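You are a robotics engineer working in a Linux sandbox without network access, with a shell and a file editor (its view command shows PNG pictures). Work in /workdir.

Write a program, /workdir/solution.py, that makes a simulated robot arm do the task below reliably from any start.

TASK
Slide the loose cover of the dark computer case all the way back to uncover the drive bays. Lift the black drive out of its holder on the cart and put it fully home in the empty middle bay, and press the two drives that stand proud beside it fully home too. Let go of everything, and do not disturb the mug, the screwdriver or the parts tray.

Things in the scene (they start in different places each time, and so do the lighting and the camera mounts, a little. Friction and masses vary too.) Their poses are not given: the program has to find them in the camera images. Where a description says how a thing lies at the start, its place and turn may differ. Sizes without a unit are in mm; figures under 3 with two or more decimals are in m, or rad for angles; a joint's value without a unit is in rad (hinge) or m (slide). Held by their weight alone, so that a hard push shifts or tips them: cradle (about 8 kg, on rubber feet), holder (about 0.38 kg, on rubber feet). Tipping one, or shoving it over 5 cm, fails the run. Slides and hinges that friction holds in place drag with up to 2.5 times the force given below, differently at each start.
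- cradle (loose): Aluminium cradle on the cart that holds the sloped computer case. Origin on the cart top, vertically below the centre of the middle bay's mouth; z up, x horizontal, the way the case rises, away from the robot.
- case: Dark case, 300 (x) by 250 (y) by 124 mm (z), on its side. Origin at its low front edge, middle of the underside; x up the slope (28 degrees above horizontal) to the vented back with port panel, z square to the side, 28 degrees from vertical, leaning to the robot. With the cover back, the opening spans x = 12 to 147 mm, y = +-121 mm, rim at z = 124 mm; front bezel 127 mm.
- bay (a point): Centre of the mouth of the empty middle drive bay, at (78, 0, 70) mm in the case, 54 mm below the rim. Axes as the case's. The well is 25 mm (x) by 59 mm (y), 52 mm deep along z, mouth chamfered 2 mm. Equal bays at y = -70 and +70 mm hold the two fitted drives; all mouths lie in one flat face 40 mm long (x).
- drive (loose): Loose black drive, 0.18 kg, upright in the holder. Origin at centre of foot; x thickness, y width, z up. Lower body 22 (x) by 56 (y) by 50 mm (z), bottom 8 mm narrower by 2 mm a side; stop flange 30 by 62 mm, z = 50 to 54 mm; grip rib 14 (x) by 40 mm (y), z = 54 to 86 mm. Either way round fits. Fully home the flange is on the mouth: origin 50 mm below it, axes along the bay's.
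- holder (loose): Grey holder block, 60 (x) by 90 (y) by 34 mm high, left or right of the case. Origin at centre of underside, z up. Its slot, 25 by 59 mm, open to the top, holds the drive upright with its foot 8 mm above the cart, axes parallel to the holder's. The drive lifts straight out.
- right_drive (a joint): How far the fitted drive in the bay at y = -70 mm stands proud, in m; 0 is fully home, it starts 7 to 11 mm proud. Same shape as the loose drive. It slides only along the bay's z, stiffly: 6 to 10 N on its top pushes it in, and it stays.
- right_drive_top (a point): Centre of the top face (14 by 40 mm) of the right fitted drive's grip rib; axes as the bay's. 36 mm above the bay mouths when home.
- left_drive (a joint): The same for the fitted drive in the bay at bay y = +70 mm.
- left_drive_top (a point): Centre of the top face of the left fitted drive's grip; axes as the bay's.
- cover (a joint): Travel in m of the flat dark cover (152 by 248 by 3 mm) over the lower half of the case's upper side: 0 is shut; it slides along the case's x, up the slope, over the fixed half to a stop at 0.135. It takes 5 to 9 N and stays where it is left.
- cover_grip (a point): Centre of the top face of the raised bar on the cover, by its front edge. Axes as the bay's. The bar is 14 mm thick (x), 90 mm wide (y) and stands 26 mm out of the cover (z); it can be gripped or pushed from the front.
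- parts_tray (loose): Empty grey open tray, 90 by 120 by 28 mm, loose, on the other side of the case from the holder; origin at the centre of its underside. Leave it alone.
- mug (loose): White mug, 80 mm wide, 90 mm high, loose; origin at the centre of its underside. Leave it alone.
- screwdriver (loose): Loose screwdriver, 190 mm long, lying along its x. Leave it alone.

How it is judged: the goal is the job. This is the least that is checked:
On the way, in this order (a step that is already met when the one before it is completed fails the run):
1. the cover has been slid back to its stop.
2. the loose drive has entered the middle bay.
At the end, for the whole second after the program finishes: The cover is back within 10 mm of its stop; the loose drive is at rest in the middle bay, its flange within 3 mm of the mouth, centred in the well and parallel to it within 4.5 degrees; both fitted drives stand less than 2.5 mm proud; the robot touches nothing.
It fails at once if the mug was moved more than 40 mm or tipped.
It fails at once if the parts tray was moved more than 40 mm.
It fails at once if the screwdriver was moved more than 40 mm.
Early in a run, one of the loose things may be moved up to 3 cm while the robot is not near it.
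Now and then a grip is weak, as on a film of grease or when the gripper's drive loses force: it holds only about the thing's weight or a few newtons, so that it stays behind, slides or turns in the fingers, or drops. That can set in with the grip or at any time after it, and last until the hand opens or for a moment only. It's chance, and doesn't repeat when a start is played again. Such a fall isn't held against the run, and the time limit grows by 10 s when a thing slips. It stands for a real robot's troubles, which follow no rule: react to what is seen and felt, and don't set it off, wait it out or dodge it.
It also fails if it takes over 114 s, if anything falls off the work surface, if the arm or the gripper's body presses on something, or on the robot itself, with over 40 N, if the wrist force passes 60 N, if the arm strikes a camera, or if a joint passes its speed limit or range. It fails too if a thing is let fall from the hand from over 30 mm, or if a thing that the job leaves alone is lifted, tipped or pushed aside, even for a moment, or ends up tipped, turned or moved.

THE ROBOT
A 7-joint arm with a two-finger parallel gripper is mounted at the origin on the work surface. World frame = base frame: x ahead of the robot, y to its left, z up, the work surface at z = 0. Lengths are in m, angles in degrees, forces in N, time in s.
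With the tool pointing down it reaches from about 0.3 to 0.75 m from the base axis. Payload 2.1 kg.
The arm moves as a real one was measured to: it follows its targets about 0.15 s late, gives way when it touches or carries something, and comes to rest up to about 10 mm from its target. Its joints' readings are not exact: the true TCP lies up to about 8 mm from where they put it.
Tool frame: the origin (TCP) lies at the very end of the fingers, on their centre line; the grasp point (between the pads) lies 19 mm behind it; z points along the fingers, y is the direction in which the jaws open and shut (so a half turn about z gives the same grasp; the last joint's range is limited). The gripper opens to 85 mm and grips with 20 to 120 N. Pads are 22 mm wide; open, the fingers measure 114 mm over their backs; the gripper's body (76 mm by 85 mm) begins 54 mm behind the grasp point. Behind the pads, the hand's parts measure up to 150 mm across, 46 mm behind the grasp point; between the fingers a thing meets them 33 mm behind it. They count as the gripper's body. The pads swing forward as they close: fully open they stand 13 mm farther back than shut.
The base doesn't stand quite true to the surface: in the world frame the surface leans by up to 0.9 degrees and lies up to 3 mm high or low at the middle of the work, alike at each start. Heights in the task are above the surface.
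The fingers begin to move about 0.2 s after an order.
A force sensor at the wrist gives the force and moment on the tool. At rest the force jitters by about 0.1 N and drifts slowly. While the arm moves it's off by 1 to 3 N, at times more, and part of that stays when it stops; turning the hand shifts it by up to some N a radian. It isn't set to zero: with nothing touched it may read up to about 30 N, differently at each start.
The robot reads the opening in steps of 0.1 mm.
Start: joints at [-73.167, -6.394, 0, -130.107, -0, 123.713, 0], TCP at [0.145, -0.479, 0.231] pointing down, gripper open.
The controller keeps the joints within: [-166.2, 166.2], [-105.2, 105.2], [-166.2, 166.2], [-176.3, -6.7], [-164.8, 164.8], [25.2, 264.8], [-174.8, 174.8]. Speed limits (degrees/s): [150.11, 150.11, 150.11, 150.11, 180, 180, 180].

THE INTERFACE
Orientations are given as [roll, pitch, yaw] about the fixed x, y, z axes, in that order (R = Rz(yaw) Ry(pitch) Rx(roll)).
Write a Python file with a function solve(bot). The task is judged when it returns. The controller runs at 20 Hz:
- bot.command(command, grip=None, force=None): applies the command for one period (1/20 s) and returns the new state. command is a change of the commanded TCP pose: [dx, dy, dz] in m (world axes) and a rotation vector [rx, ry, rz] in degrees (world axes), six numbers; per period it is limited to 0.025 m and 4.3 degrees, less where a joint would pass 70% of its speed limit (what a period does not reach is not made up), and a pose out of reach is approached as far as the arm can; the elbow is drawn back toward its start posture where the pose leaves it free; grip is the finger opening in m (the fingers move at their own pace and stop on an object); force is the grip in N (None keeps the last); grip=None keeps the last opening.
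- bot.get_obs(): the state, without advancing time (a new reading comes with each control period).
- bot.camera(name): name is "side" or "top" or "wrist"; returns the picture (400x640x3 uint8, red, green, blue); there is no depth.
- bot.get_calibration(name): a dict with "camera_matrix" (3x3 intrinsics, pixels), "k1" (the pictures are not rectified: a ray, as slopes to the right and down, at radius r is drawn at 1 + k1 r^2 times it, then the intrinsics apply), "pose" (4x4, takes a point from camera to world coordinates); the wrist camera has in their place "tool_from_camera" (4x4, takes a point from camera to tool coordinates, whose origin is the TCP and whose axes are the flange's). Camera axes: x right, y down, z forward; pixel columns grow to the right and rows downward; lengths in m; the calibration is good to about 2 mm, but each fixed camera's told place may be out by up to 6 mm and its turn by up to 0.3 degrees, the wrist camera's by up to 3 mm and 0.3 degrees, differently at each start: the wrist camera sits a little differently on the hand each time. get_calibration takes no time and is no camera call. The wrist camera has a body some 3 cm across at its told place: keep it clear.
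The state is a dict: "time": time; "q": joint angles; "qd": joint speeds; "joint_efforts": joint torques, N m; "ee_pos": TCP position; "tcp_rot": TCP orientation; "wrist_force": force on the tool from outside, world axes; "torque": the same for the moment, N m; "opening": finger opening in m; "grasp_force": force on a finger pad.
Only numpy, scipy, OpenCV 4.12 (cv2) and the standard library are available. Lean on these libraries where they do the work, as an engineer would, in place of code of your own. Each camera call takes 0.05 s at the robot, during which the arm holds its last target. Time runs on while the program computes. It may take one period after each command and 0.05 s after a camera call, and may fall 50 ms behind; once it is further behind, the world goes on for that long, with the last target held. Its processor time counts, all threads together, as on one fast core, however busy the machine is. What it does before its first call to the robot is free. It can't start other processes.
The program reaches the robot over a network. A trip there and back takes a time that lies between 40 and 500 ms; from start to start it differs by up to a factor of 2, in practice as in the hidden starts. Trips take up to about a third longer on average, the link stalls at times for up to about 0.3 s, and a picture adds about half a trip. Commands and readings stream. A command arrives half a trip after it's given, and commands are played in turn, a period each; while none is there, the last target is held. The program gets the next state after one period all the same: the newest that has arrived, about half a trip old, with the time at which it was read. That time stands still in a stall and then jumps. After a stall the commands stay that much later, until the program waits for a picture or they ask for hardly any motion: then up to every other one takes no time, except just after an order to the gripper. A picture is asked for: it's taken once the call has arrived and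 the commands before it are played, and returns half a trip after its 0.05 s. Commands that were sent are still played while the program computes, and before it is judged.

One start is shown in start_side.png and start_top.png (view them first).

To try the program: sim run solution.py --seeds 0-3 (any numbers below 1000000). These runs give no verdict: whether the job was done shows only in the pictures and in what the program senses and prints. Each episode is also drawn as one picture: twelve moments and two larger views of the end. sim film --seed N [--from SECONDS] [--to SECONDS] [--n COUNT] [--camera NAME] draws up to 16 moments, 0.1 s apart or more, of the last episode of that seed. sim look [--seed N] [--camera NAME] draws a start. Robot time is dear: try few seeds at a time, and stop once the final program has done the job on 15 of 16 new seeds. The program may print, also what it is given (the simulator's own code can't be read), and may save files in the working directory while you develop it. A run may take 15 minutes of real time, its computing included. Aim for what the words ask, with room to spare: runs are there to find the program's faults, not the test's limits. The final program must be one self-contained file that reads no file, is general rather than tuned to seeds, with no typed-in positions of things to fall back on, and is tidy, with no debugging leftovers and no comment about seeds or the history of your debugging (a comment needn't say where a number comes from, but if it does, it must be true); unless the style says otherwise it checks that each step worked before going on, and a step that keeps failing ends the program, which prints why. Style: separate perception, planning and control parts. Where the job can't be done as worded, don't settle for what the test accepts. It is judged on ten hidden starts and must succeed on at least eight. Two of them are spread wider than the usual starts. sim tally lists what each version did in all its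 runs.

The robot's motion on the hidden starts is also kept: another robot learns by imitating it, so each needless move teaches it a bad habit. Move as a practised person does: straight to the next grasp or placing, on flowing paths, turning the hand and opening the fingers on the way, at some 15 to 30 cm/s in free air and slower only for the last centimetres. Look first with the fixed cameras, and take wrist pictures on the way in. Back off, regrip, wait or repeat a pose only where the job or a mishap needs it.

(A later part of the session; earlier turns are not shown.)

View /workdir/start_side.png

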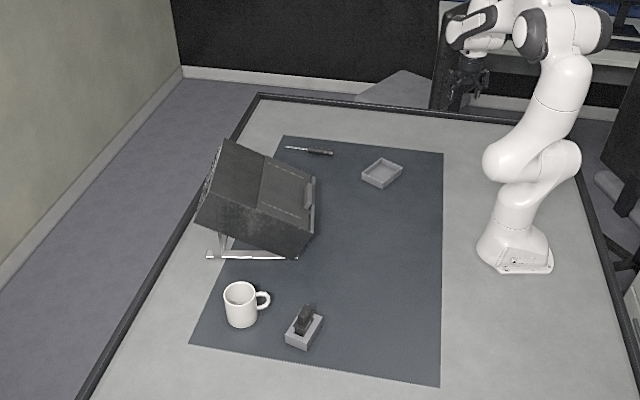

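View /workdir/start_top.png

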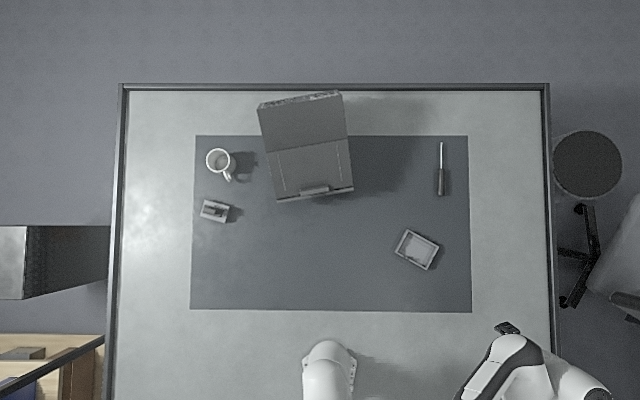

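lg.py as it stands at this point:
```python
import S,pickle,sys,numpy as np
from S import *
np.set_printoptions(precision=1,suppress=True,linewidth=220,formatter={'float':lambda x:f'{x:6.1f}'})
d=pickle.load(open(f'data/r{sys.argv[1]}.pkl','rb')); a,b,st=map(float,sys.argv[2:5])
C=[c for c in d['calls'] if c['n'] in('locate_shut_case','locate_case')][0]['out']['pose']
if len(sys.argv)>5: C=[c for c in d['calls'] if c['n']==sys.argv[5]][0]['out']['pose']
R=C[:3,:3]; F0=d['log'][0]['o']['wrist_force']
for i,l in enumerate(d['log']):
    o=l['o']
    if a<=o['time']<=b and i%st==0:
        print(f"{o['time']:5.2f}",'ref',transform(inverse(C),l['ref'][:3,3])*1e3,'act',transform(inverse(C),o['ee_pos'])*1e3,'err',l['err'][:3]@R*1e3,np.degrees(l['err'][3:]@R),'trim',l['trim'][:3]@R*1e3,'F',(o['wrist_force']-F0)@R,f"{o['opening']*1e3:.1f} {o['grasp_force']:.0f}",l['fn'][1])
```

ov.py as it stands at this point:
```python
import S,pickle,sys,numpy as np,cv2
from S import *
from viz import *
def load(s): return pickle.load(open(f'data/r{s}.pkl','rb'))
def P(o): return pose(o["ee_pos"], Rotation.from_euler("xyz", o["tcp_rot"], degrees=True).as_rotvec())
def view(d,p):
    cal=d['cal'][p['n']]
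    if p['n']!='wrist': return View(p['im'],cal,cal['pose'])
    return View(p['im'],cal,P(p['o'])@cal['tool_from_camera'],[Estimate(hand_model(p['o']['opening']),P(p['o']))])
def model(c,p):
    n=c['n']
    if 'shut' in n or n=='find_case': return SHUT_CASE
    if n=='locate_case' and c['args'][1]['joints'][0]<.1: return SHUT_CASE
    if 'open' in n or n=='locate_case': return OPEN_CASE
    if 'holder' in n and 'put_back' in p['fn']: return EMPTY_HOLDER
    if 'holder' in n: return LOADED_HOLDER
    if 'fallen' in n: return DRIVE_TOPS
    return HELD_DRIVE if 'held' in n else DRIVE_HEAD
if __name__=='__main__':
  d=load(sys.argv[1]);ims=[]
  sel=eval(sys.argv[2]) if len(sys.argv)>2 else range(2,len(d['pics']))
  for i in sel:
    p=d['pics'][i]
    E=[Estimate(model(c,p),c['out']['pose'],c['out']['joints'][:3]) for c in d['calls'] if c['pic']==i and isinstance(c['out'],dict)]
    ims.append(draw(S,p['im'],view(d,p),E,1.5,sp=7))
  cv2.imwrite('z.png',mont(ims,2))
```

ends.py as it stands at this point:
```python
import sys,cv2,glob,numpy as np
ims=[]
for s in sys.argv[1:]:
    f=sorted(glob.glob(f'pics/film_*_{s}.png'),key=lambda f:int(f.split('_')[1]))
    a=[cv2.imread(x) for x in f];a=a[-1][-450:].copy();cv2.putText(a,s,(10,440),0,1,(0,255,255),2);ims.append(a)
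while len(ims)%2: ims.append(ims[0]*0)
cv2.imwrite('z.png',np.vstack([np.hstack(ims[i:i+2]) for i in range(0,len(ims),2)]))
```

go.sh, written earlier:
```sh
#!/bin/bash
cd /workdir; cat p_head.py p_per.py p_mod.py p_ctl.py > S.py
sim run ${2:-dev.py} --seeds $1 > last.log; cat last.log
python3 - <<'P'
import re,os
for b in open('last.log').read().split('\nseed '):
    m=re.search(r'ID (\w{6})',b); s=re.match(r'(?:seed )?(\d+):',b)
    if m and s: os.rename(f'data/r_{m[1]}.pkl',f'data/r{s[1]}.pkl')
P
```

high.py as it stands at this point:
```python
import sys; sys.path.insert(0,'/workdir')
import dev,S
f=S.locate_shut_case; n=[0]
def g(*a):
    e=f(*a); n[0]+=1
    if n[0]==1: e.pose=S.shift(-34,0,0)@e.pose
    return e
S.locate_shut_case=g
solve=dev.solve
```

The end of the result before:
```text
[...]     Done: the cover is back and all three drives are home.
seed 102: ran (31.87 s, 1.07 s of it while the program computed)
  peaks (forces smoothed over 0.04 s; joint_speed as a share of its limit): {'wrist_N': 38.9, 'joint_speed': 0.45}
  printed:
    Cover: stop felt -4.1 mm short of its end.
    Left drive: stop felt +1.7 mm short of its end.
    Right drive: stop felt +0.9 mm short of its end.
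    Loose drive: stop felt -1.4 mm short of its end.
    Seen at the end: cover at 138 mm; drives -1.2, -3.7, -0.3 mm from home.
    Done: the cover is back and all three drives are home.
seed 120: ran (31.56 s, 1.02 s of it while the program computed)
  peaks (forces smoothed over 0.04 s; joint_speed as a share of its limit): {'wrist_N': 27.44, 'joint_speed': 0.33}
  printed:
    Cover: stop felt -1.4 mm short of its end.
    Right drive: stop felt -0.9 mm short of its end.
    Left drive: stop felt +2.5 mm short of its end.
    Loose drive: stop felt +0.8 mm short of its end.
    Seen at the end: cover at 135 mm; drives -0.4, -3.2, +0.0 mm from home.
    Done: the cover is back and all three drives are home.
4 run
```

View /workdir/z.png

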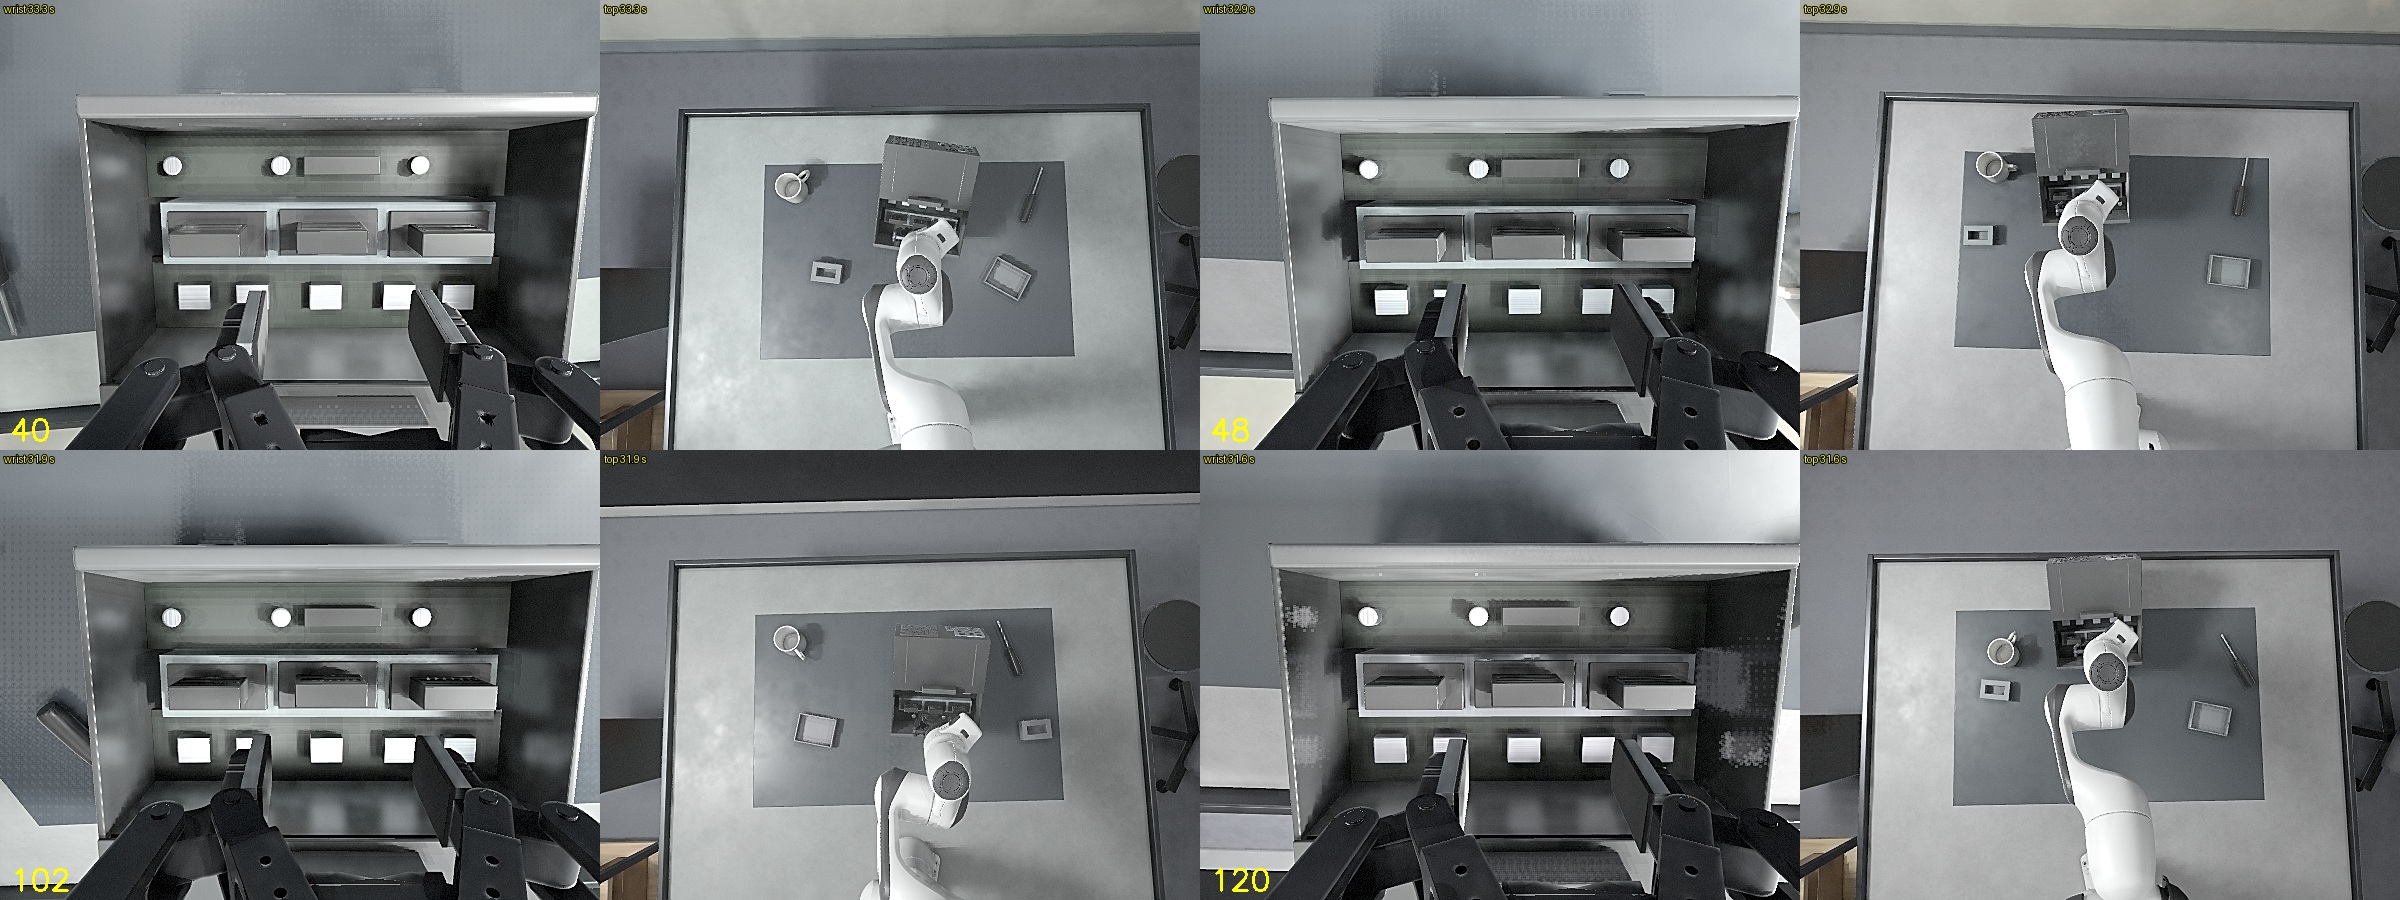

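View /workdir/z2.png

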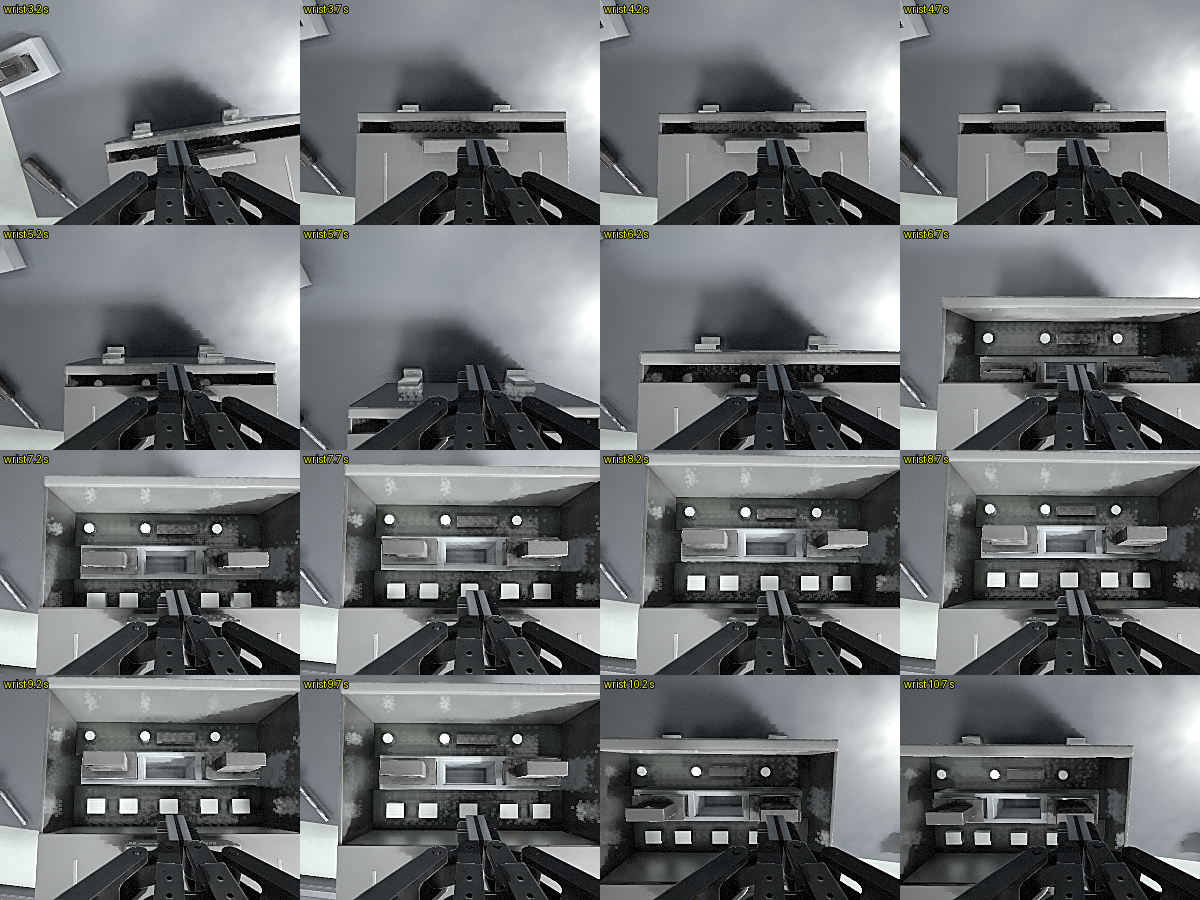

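```bash
cd /workdir; sed 's/S.shift(-34,0,0)/S.shift(34,0,0)/' high.py > low.py; cp data/r2.pkl data/keep_r2.pkl; ./go.sh 2 low.py; cp data/r2.pkl data/r910.pkl; cp data/keep_r2.pkl data/r2.pkl; python3 lg.py 910 4.8 9.5 3 | cut -c1-190; python3 - <<'E'
import sys; sys.path.insert(0,'/workdir')
from ov import *
d=load(910);print([(c['n'],(c['out']['pose'][:3,3]*1e3).round()) for c in d['calls'] if 'case' in c['n']])
E
```

```text
seed 2: ran (33.81 s, 0.92 s of it while the program computed)
  peaks (forces smoothed over 0.04 s; joint_speed as a share of its limit): {'wrist_N': 28.62, 'joint_speed': 0.28}
  printed:
    Cover: stop felt +30.0 mm short of its end.
    Left drive: stop felt +1.3 mm short of its end.
    Right drive: stop felt -0.8 mm short of its end.
    The grip is weak; gripping again.
    Loose drive: stop felt +1.1 mm short of its end.
    Seen at the end: cover at 135 mm; drives -0.4, -1.3, -0.8 mm from home.
    Done: the cover is back and all three drives are home.
    sup case:0.78/0.30 holder:0.76/0.16 shut_case:0.78/0.26 open_case:0.74/0.22 holder:0.68/0.23 held_drive:0.72/0.12 open_case:0.77/0.21 open_case:0.79/0.24 bay_drive:0.70/0.02
    moved [array([50.9,  8.8,  7.5]), array([-23.2,   1.1,   1.9]), array([ 2.2, -2.5, 10. ]), array([-1.2, -1.5,  1.2]), array([ 1.7,  0.3, -0.5])]
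    ID 0a7a9c
seed 2 drawn, picture: /workdir/pics/film_110_2.png
1 run
 4.93 ref [  -5.0  -21.3  231.1] act [  -7.5  -23.0  231.4] err [   3.5   -0.7   -1.5] [   0.1   -0.2   -0.1] trim [   0.9   -0.1    0.3] F [  -0.0    0.5    0.1] 0.0 0 follow
 5.07 ref [  -6.6  -19.6  226.8] act [  -7.5  -23.0  231.5] err [   2.6    1.7   -0.3] [   0.1   -0.2    0.1] trim [   1.2    0.1    0.3] F [  -0.1    0.5    0.1] 0.0 0 follow
 5.22 ref [ -12.7  -13.5  211.6] act [  -7.5  -23.0  231.4] err [   2.6    1.7   -0.3] [   0.1   -0.2    0.1] trim [   1.5    0.3    0.3] F [  -0.2    0.5    0.0] 0.0 0 follow
 5.38 ref [ -20.1   -5.4  189.8] act [  -7.0  -22.8  230.7] err [   2.3    1.8   -0.2] [   0.1   -0.2    0.1] trim [   1.8    0.5    0.2] F [  -0.3    0.4    0.3] 0.0 0 follow
 5.49 ref [ -21.1   -0.8  169.4] act [  -7.0  -20.9  227.2] err [   0.8    1.1    0.2] [   0.3    0.1    0.1] trim [   1.9    0.6    0.2] F [  -0.2    0.2    1.0] 0.0 0 follow
 5.67 ref [ -14.3    0.0  152.5] act [ -13.3  -13.2  209.0] err [  -0.4    0.6    0.2] [   0.4    0.2    0.1] trim [   1.9    0.7    0.3] F [  -0.1    0.1   -0.1] 0.0 0 push
 5.83 ref [  -1.1    0.0  143.5] act [ -22.6   -3.3  183.0] err [   0.5    0.4   -0.2] [   0.3   -0.2   -0.1] trim [   1.9    0.7    0.3] F [  -0.8    1.4   -0.2] 0.0 0 push
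 5.98 ref [  17.3    0.0  142.0] act [ -20.9    0.5  162.9] err [   1.9   -0.7    0.2] [  -0.0   -0.5   -0.1] trim [   2.1    0.7    0.3] F [  -0.7    1.0   -0.3] 0.0 0 push
 6.13 ref [  36.8    0.0  142.0] act [ -18.9    0.7  152.7] err [   2.2   -0.7    1.7] [  -0.0   -1.1    0.0] trim [   2.2    0.7    0.3] F [ -10.1   -1.7   19.5] 0.0 8 push
 6.28 ref [  56.3    0.0  142.0] act [ -13.6    0.4  153.2] err [   1.7   -0.4    0.7] [   0.5   -2.4   -0.2] trim [   2.3    0.6    0.4] F [ -12.9   -0.6   12.8] 0.0 8 push
 6.43 ref [  75.7    0.0  142.0] act [   4.3    0.4  153.2] err [  -5.1   -0.3   -6.9] [   0.6   -2.5   -0.1] trim [   2.3    0.6    0.4] F [ -12.1    0.7   10.8] 0.0 8 push
 6.58 ref [  94.5    0.0  142.0] act [  23.1    0.5  153.1] err [   0.2   -0.4  -11.1] [   0.5   -2.4   -0.0] trim [   2.3    0.6    0.4] F [ -11.7    0.5   11.0] 0.0 8 push
 6.73 ref [ 113.2    0.0  142.0] act [  42.0    0.6  153.0] err [   0.1   -0.6  -11.0] [   0.4   -2.4   -0.0] trim [   2.3    0.6    0.4] F [ -11.6    1.1    9.8] 0.0 8 push
 6.88 ref [ 132.1    0.0  142.0] act [  60.0    0.6  152.9] err [  -0.3   -0.6  -11.0] [   0.4   -2.4   -0.0] trim [   2.3    0.6    0.4] F [ -11.1    0.7   11.3] 0.0 8 push
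 7.03 ref [ 147.2    0.0  142.0] act [  79.1    0.6  152.9] err [  -0.2   -0.6  -10.9] [   0.4   -2.4   -0.1] trim [   2.3    0.6    0.4] F [ -12.0    1.6   10.0] 0.0 7 push
 7.18 ref [ 154.8    0.0  142.0] act [  99.0    0.6  152.8] err [   0.4   -0.6  -10.8] [   0.4   -2.5   -0.1] trim [   2.3    0.6    0.4] F [ -11.7    1.2    9.8] 0.0 7 push
 7.33 ref [ 158.2    0.0  142.0] act [ 105.7    0.1  153.1] err [   0.3   -0.5  -10.8] [   0.4   -2.6   -0.2] trim [   2.3    0.6    0.4] F [ -23.6    1.7   11.1] 0.0 13 push
 7.47 ref [ 156.7    0.0  142.0] act [ 106.0   -0.3  153.6] err [   7.5    0.2  -11.6] [   1.2   -5.3   -0.7] trim [   2.3    0.6    0.4] F [ -26.5    1.4    9.8] 0.0 14 unload
 7.63 ref [ 147.4    0.0  142.0] act [ 111.2   -0.1  150.9] err [  24.7    0.3  -10.9] [   1.3   -5.8   -0.6] trim [   2.3    0.6    0.4] F [ -24.3    1.3    6.5] 0.0 12 unload
 7.78 ref [ 130.6    0.0  142.0] act [ 115.3   -0.4  148.6] err [  32.5    0.3   -7.0] [   0.8   -5.7   -0.2] trim [   2.3    0.6    0.4] F [ -20.8    2.9    3.9] 0.0 10 unload
 7.88 ref [ 112.2    0.1  142.0] act [ 115.4   -0.3  148.2] err [  21.2    0.3   -6.2] [   0.7   -5.6   -0.2] trim [   2.3    0.6    0.4] F [ -21.4    0.8    9.0] 0.0 12 follow
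 8.07 ref [  96.9    5.0  143.7] act [ 114.9   -0.1  147.7] err [   3.2    0.2   -6.0] [   0.7   -5.0   -0.2] trim [   2.3    0.6    0.4] F [ -12.4    0.9    8.2] 0.0 7 follow
 8.22 ref [  89.7   22.6  149.4] act [ 114.4    0.5  146.9] err [   0.2   -0.2   -5.2] [   0.3   -2.8   -0.1] trim [   2.3    0.6    0.4] F [  -2.1    0.1    5.3] 0.0 2 follow
 8.36 ref [  87.5   47.4  157.6] act [ 109.6    0.9  143.3] err [   0.2   -0.7   -3.2] [  -0.1   -0.9    0.2] trim [   2.3    0.6    0.4] F [   0.2    0.1    0.5] 0.0 0 settle
 8.52 ref [  86.3   65.0  163.3] act [  96.4    4.9  138.9] err [   0.7    0.2    3.9] [  -0.1    0.0    0.3] trim [   2.3    0.6    0.5] F [  -0.0   -1.1   -0.6] 0.0 0 settle
 8.68 ref [  86.0   69.9  165.0] act [  90.3   26.6  145.6] err [  -0.6   -1.5    5.2] [   0.4    0.8    0.1] trim [   2.3    0.6    0.9] F [   0.1    0.2   -0.5] 0.0 0 settle
 8.82 ref [  86.0   70.0  165.0] act [  86.9   53.1  156.9] err [  -1.0   -0.4    4.2] [   0.5    0.3   -0.1] trim [   2.2    0.5    1.2] F [  -0.9    0.5    0.7] 0.0 0 settle
 8.95 ref [  86.0   70.0  165.0] act [  84.1   68.9  163.4] err [   1.6   -1.3    1.1] [   0.5   -0.7   -0.4] trim [   2.2    0.5    1.2] F [  -1.5    1.6    0.8] 0.0 0 settle
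 9.12 ref [  86.0   70.0  165.0] act [  84.8   71.7  164.3] err [   1.9   -2.6    0.4] [   0.3   -0.5   -0.2] trim [   2.2    0.5    1.2] F [  -0.2    0.4    0.0] 0.0 0 settle
[('find_case', array([572.,  75.,  21.])), ('locate_shut_case', array([623.,  84.,  28.])), ('locate_open_case', array([600.,  85.,  30.])), ('locate_open_case', array([599.,  84.,  31.])), ('locate_open_case', array([600.,  84.,  31.]))]
```

```bash
cd /workdir; md5sum solution.py; sim run solution.py --seeds 63-68 | grep -v drawn; rm z.png; python3 ends.py 63 64 65 66 67 68
```

View /workdir/z.png

```text
f1eeb37f5c6e1228fb48bd6fa356372a  solution.py
seed 63: ran (32.42 s, 1.12 s of it while the program computed)
  peaks (forces smoothed over 0.04 s; joint_speed as a share of its limit): {'wrist_N': 28.41, 'joint_speed': 0.28}
  printed:
    Cover: stop felt +0.4 mm short of its end.
    Left drive: stop felt -0.4 mm short of its end.
    Right drive: stop felt -0.8 mm short of its end.
    Loose drive: stop felt +3.2 mm short of its end.
    Seen at the end: cover at 137 mm; drives -0.7, -1.4, -0.2 mm from home.
    Done: the cover is back and all three drives are home.
seed 64: ran (33.72 s, 1.07 s of it while the program computed)
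  peaks (forces smoothed over 0.04 s; joint_speed as a share of its limit): {'wrist_N': 30.61, 'joint_speed': 0.31}
  printed:
    Cover: stop felt -1.6 mm short of its end.
    Right drive: stop felt +1.9 mm short of its end.
    Left drive: stop felt +4.1 mm short of its end.
    Loose drive: stop felt -3.2 mm short of its end.
    Seen at the end: cover at 135 mm; drives -0.9, -3.1, -1.3 mm from home.
    Done: the cover is back and all three drives are home.
seed 65: ran (33.81 s, 1.1 s of it while the program computed)
  peaks (forces smoothed over 0.04 s; joint_speed as a share of its limit): {'wrist_N': 30.39, 'joint_speed': 0.34}
  printed:
    Cover: stop felt -1.0 mm short of its end.
    Right drive: stop felt -2.3 mm short of its end.
    Left drive: stop felt -0.9 mm short of its end.
    Loose drive: stop felt +0.1 mm short of its end.
    Seen at the end: cover at 136 mm; drives -1.1, -2.7, -0.2 mm from home.
    Done: the cover is back and all three drives are home.
seed 66: ran (33.57 s, 1.09 s of it while the program computed)
  peaks (forces smoothed over 0.04 s; joint_speed as a share of its limit): {'wrist_N': 28.4, 'joint_speed': 0.29}
  printed:
    Cover: stop felt -0.8 mm short of its end.
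    Right drive: stop felt -0.4 mm short of its end.
    Left drive: stop felt +1.6 mm short of its end.
    Loose drive: stop felt -3.6 mm short of its end.
    Seen at the end: cover at 138 mm; drives -1.7, -2.7, +0.0 mm from home.
    Done: the cover is back and all three drives are home.
seed 67: ran (30.88 s, 0.99 s of it while the program computed)
  peaks (forces smoothed over 0.04 s; joint_speed as a share of its limit): {'wrist_N': 27.51, 'joint_speed': 0.35}
  printed:
    Cover: stop felt +1.4 mm short of its end.
    Left drive: stop felt +1.0 mm short of its end.
    Right drive: stop felt +0.7 mm short of its end.
    Loose drive: stop felt -2.9 mm short of its end.
    Seen at the end: cover at 136 mm; drives -0.2, +0.1, -0.9 mm from home.
    Done: the cover is back and all three drives are home.
seed 68: ran (32.52 s, 0.93 s of it while the program computed)
  peaks (forces smoothed over 0.04 s; joint_speed as a share of its limit): {'wrist_N': 29.54, 'joint_speed': 0.29}
  printed:
    Cover: stop felt -3.6 mm short of its end.
    Left drive: stop felt -1.4 mm short of its end.
    Right drive: stop felt -2.4 mm short of its end.
    Loose drive: stop felt +3.4 mm short of its end.
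    Seen at the end: cover at 136 mm; drives -0.7, -1.9, -0.9 mm from home.
    Done: the cover is back and all three drives are home.
6 run
```

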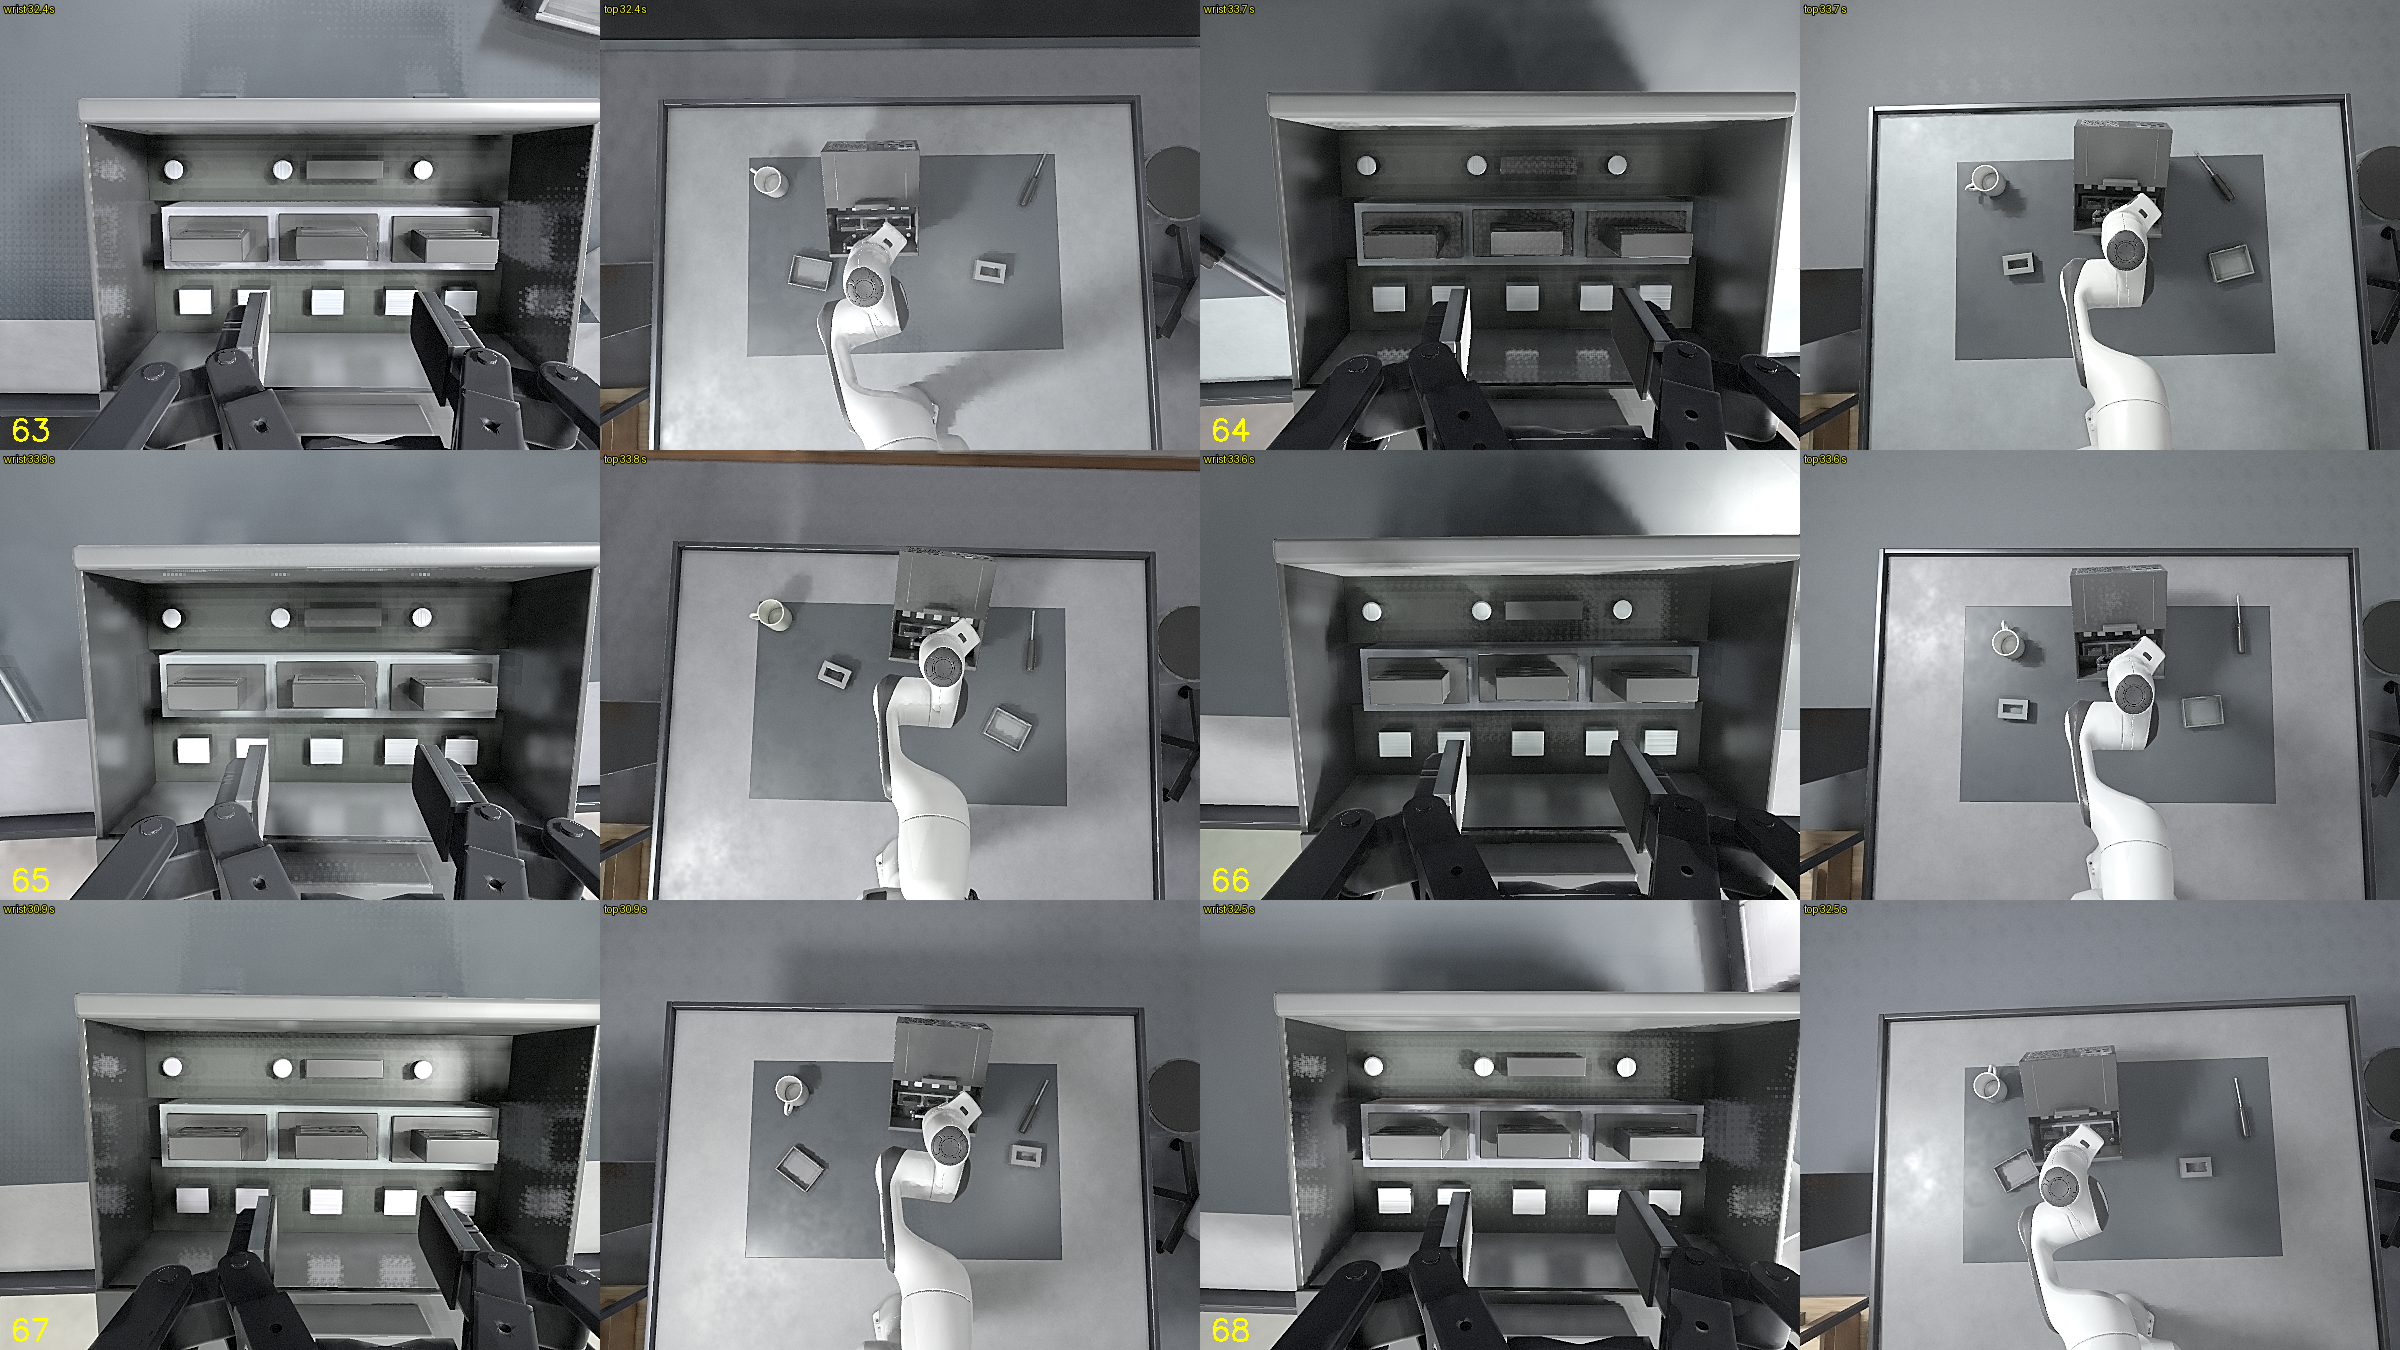

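```bash
cd /workdir; sim run solution.py --seeds 69-73 | grep -v drawn; rm z.png; python3 ends.py 69 70 71 72 73
```

View /workdir/z.png

```text
seed 69: ran (31.89 s, 1.2 s of it while the program computed)
  peaks (forces smoothed over 0.04 s; joint_speed as a share of its limit): {'wrist_N': 24.54, 'joint_speed': 0.3}
  printed:
    Cover: stop felt -4.0 mm short of its end.
    Left drive: stop felt -0.7 mm short of its end.
    Right drive: stop felt -0.8 mm short of its end.
    Loose drive: stop felt +4.2 mm short of its end.
    Seen at the end: cover at 135 mm; drives -3.3, -1.9, -2.2 mm from home.
    Done: the cover is back and all three drives are home.
seed 70: ran (43.85 s, 1.48 s of it while the program computed)
  peaks (forces smoothed over 0.04 s; joint_speed as a share of its limit): {'wrist_N': 47.35, 'joint_speed': 0.26}
  printed:
    Cover: stop felt +0.2 mm short of its end.
    Left drive: stop felt -2.0 mm short of its end.
    Right drive: stop felt -2.7 mm short of its end.
    Loose drive: stop felt +41.3 mm short of its end.
    Loose drive: stop felt +32.6 mm short of its end.
    Loose drive: stop felt -6.5 mm short of its end.
    Seen at the end: cover at 137 mm; drives -1.3, -3.1, +0.3 mm from home.
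    Done: the cover is back and all three drives are home.
seed 71: ran (32.58 s, 0.95 s of it while the program computed)
  peaks (forces smoothed over 0.04 s; joint_speed as a share of its limit): {'wrist_N': 27.81, 'joint_speed': 0.27}
  printed:
    Cover: stop felt -0.6 mm short of its end.
    Right drive: stop felt -1.5 mm short of its end.
    Left drive: stop felt +0.7 mm short of its end.
    Loose drive: stop felt +2.9 mm short of its end.
    Seen at the end: cover at 137 mm; drives -1.7, -2.4, -1.0 mm from home.
    Done: the cover is back and all three drives are home.
seed 72: ran (33.92 s, 0.89 s of it while the program computed)
  peaks (forces smoothed over 0.04 s; joint_speed as a share of its limit): {'wrist_N': 30.15, 'joint_speed': 0.33}
  printed:
    Cover: stop felt -4.3 mm short of its end.
    Left drive: stop felt -2.5 mm short of its end.
    Right drive: stop felt -3.8 mm short of its end.
    Loose drive: stop felt -1.1 mm short of its end.
    Seen at the end: cover at 136 mm; drives -1.9, -0.9, -1.4 mm from home.
    Done: the cover is back and all three drives are home.
seed 73: ran (36.71 s, 1.07 s of it while the program computed)
  peaks (forces smoothed over 0.04 s; joint_speed as a share of its limit): {'wrist_N': 30.29, 'joint_speed': 0.32}
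  printed:
    Cover: stop felt -2.3 mm short of its end.
    Right drive: stop felt -1.5 mm short of its end.
    Left drive: stop felt +1.1 mm short of its end.
    The grip is weak; gripping again.
    Loose drive: stop felt +2.1 mm short of its end.
    Seen at the end: cover at 136 mm; drives -1.0, -3.3, -0.8 mm from home.
    Done: the cover is back and all three drives are home.
5 run
```

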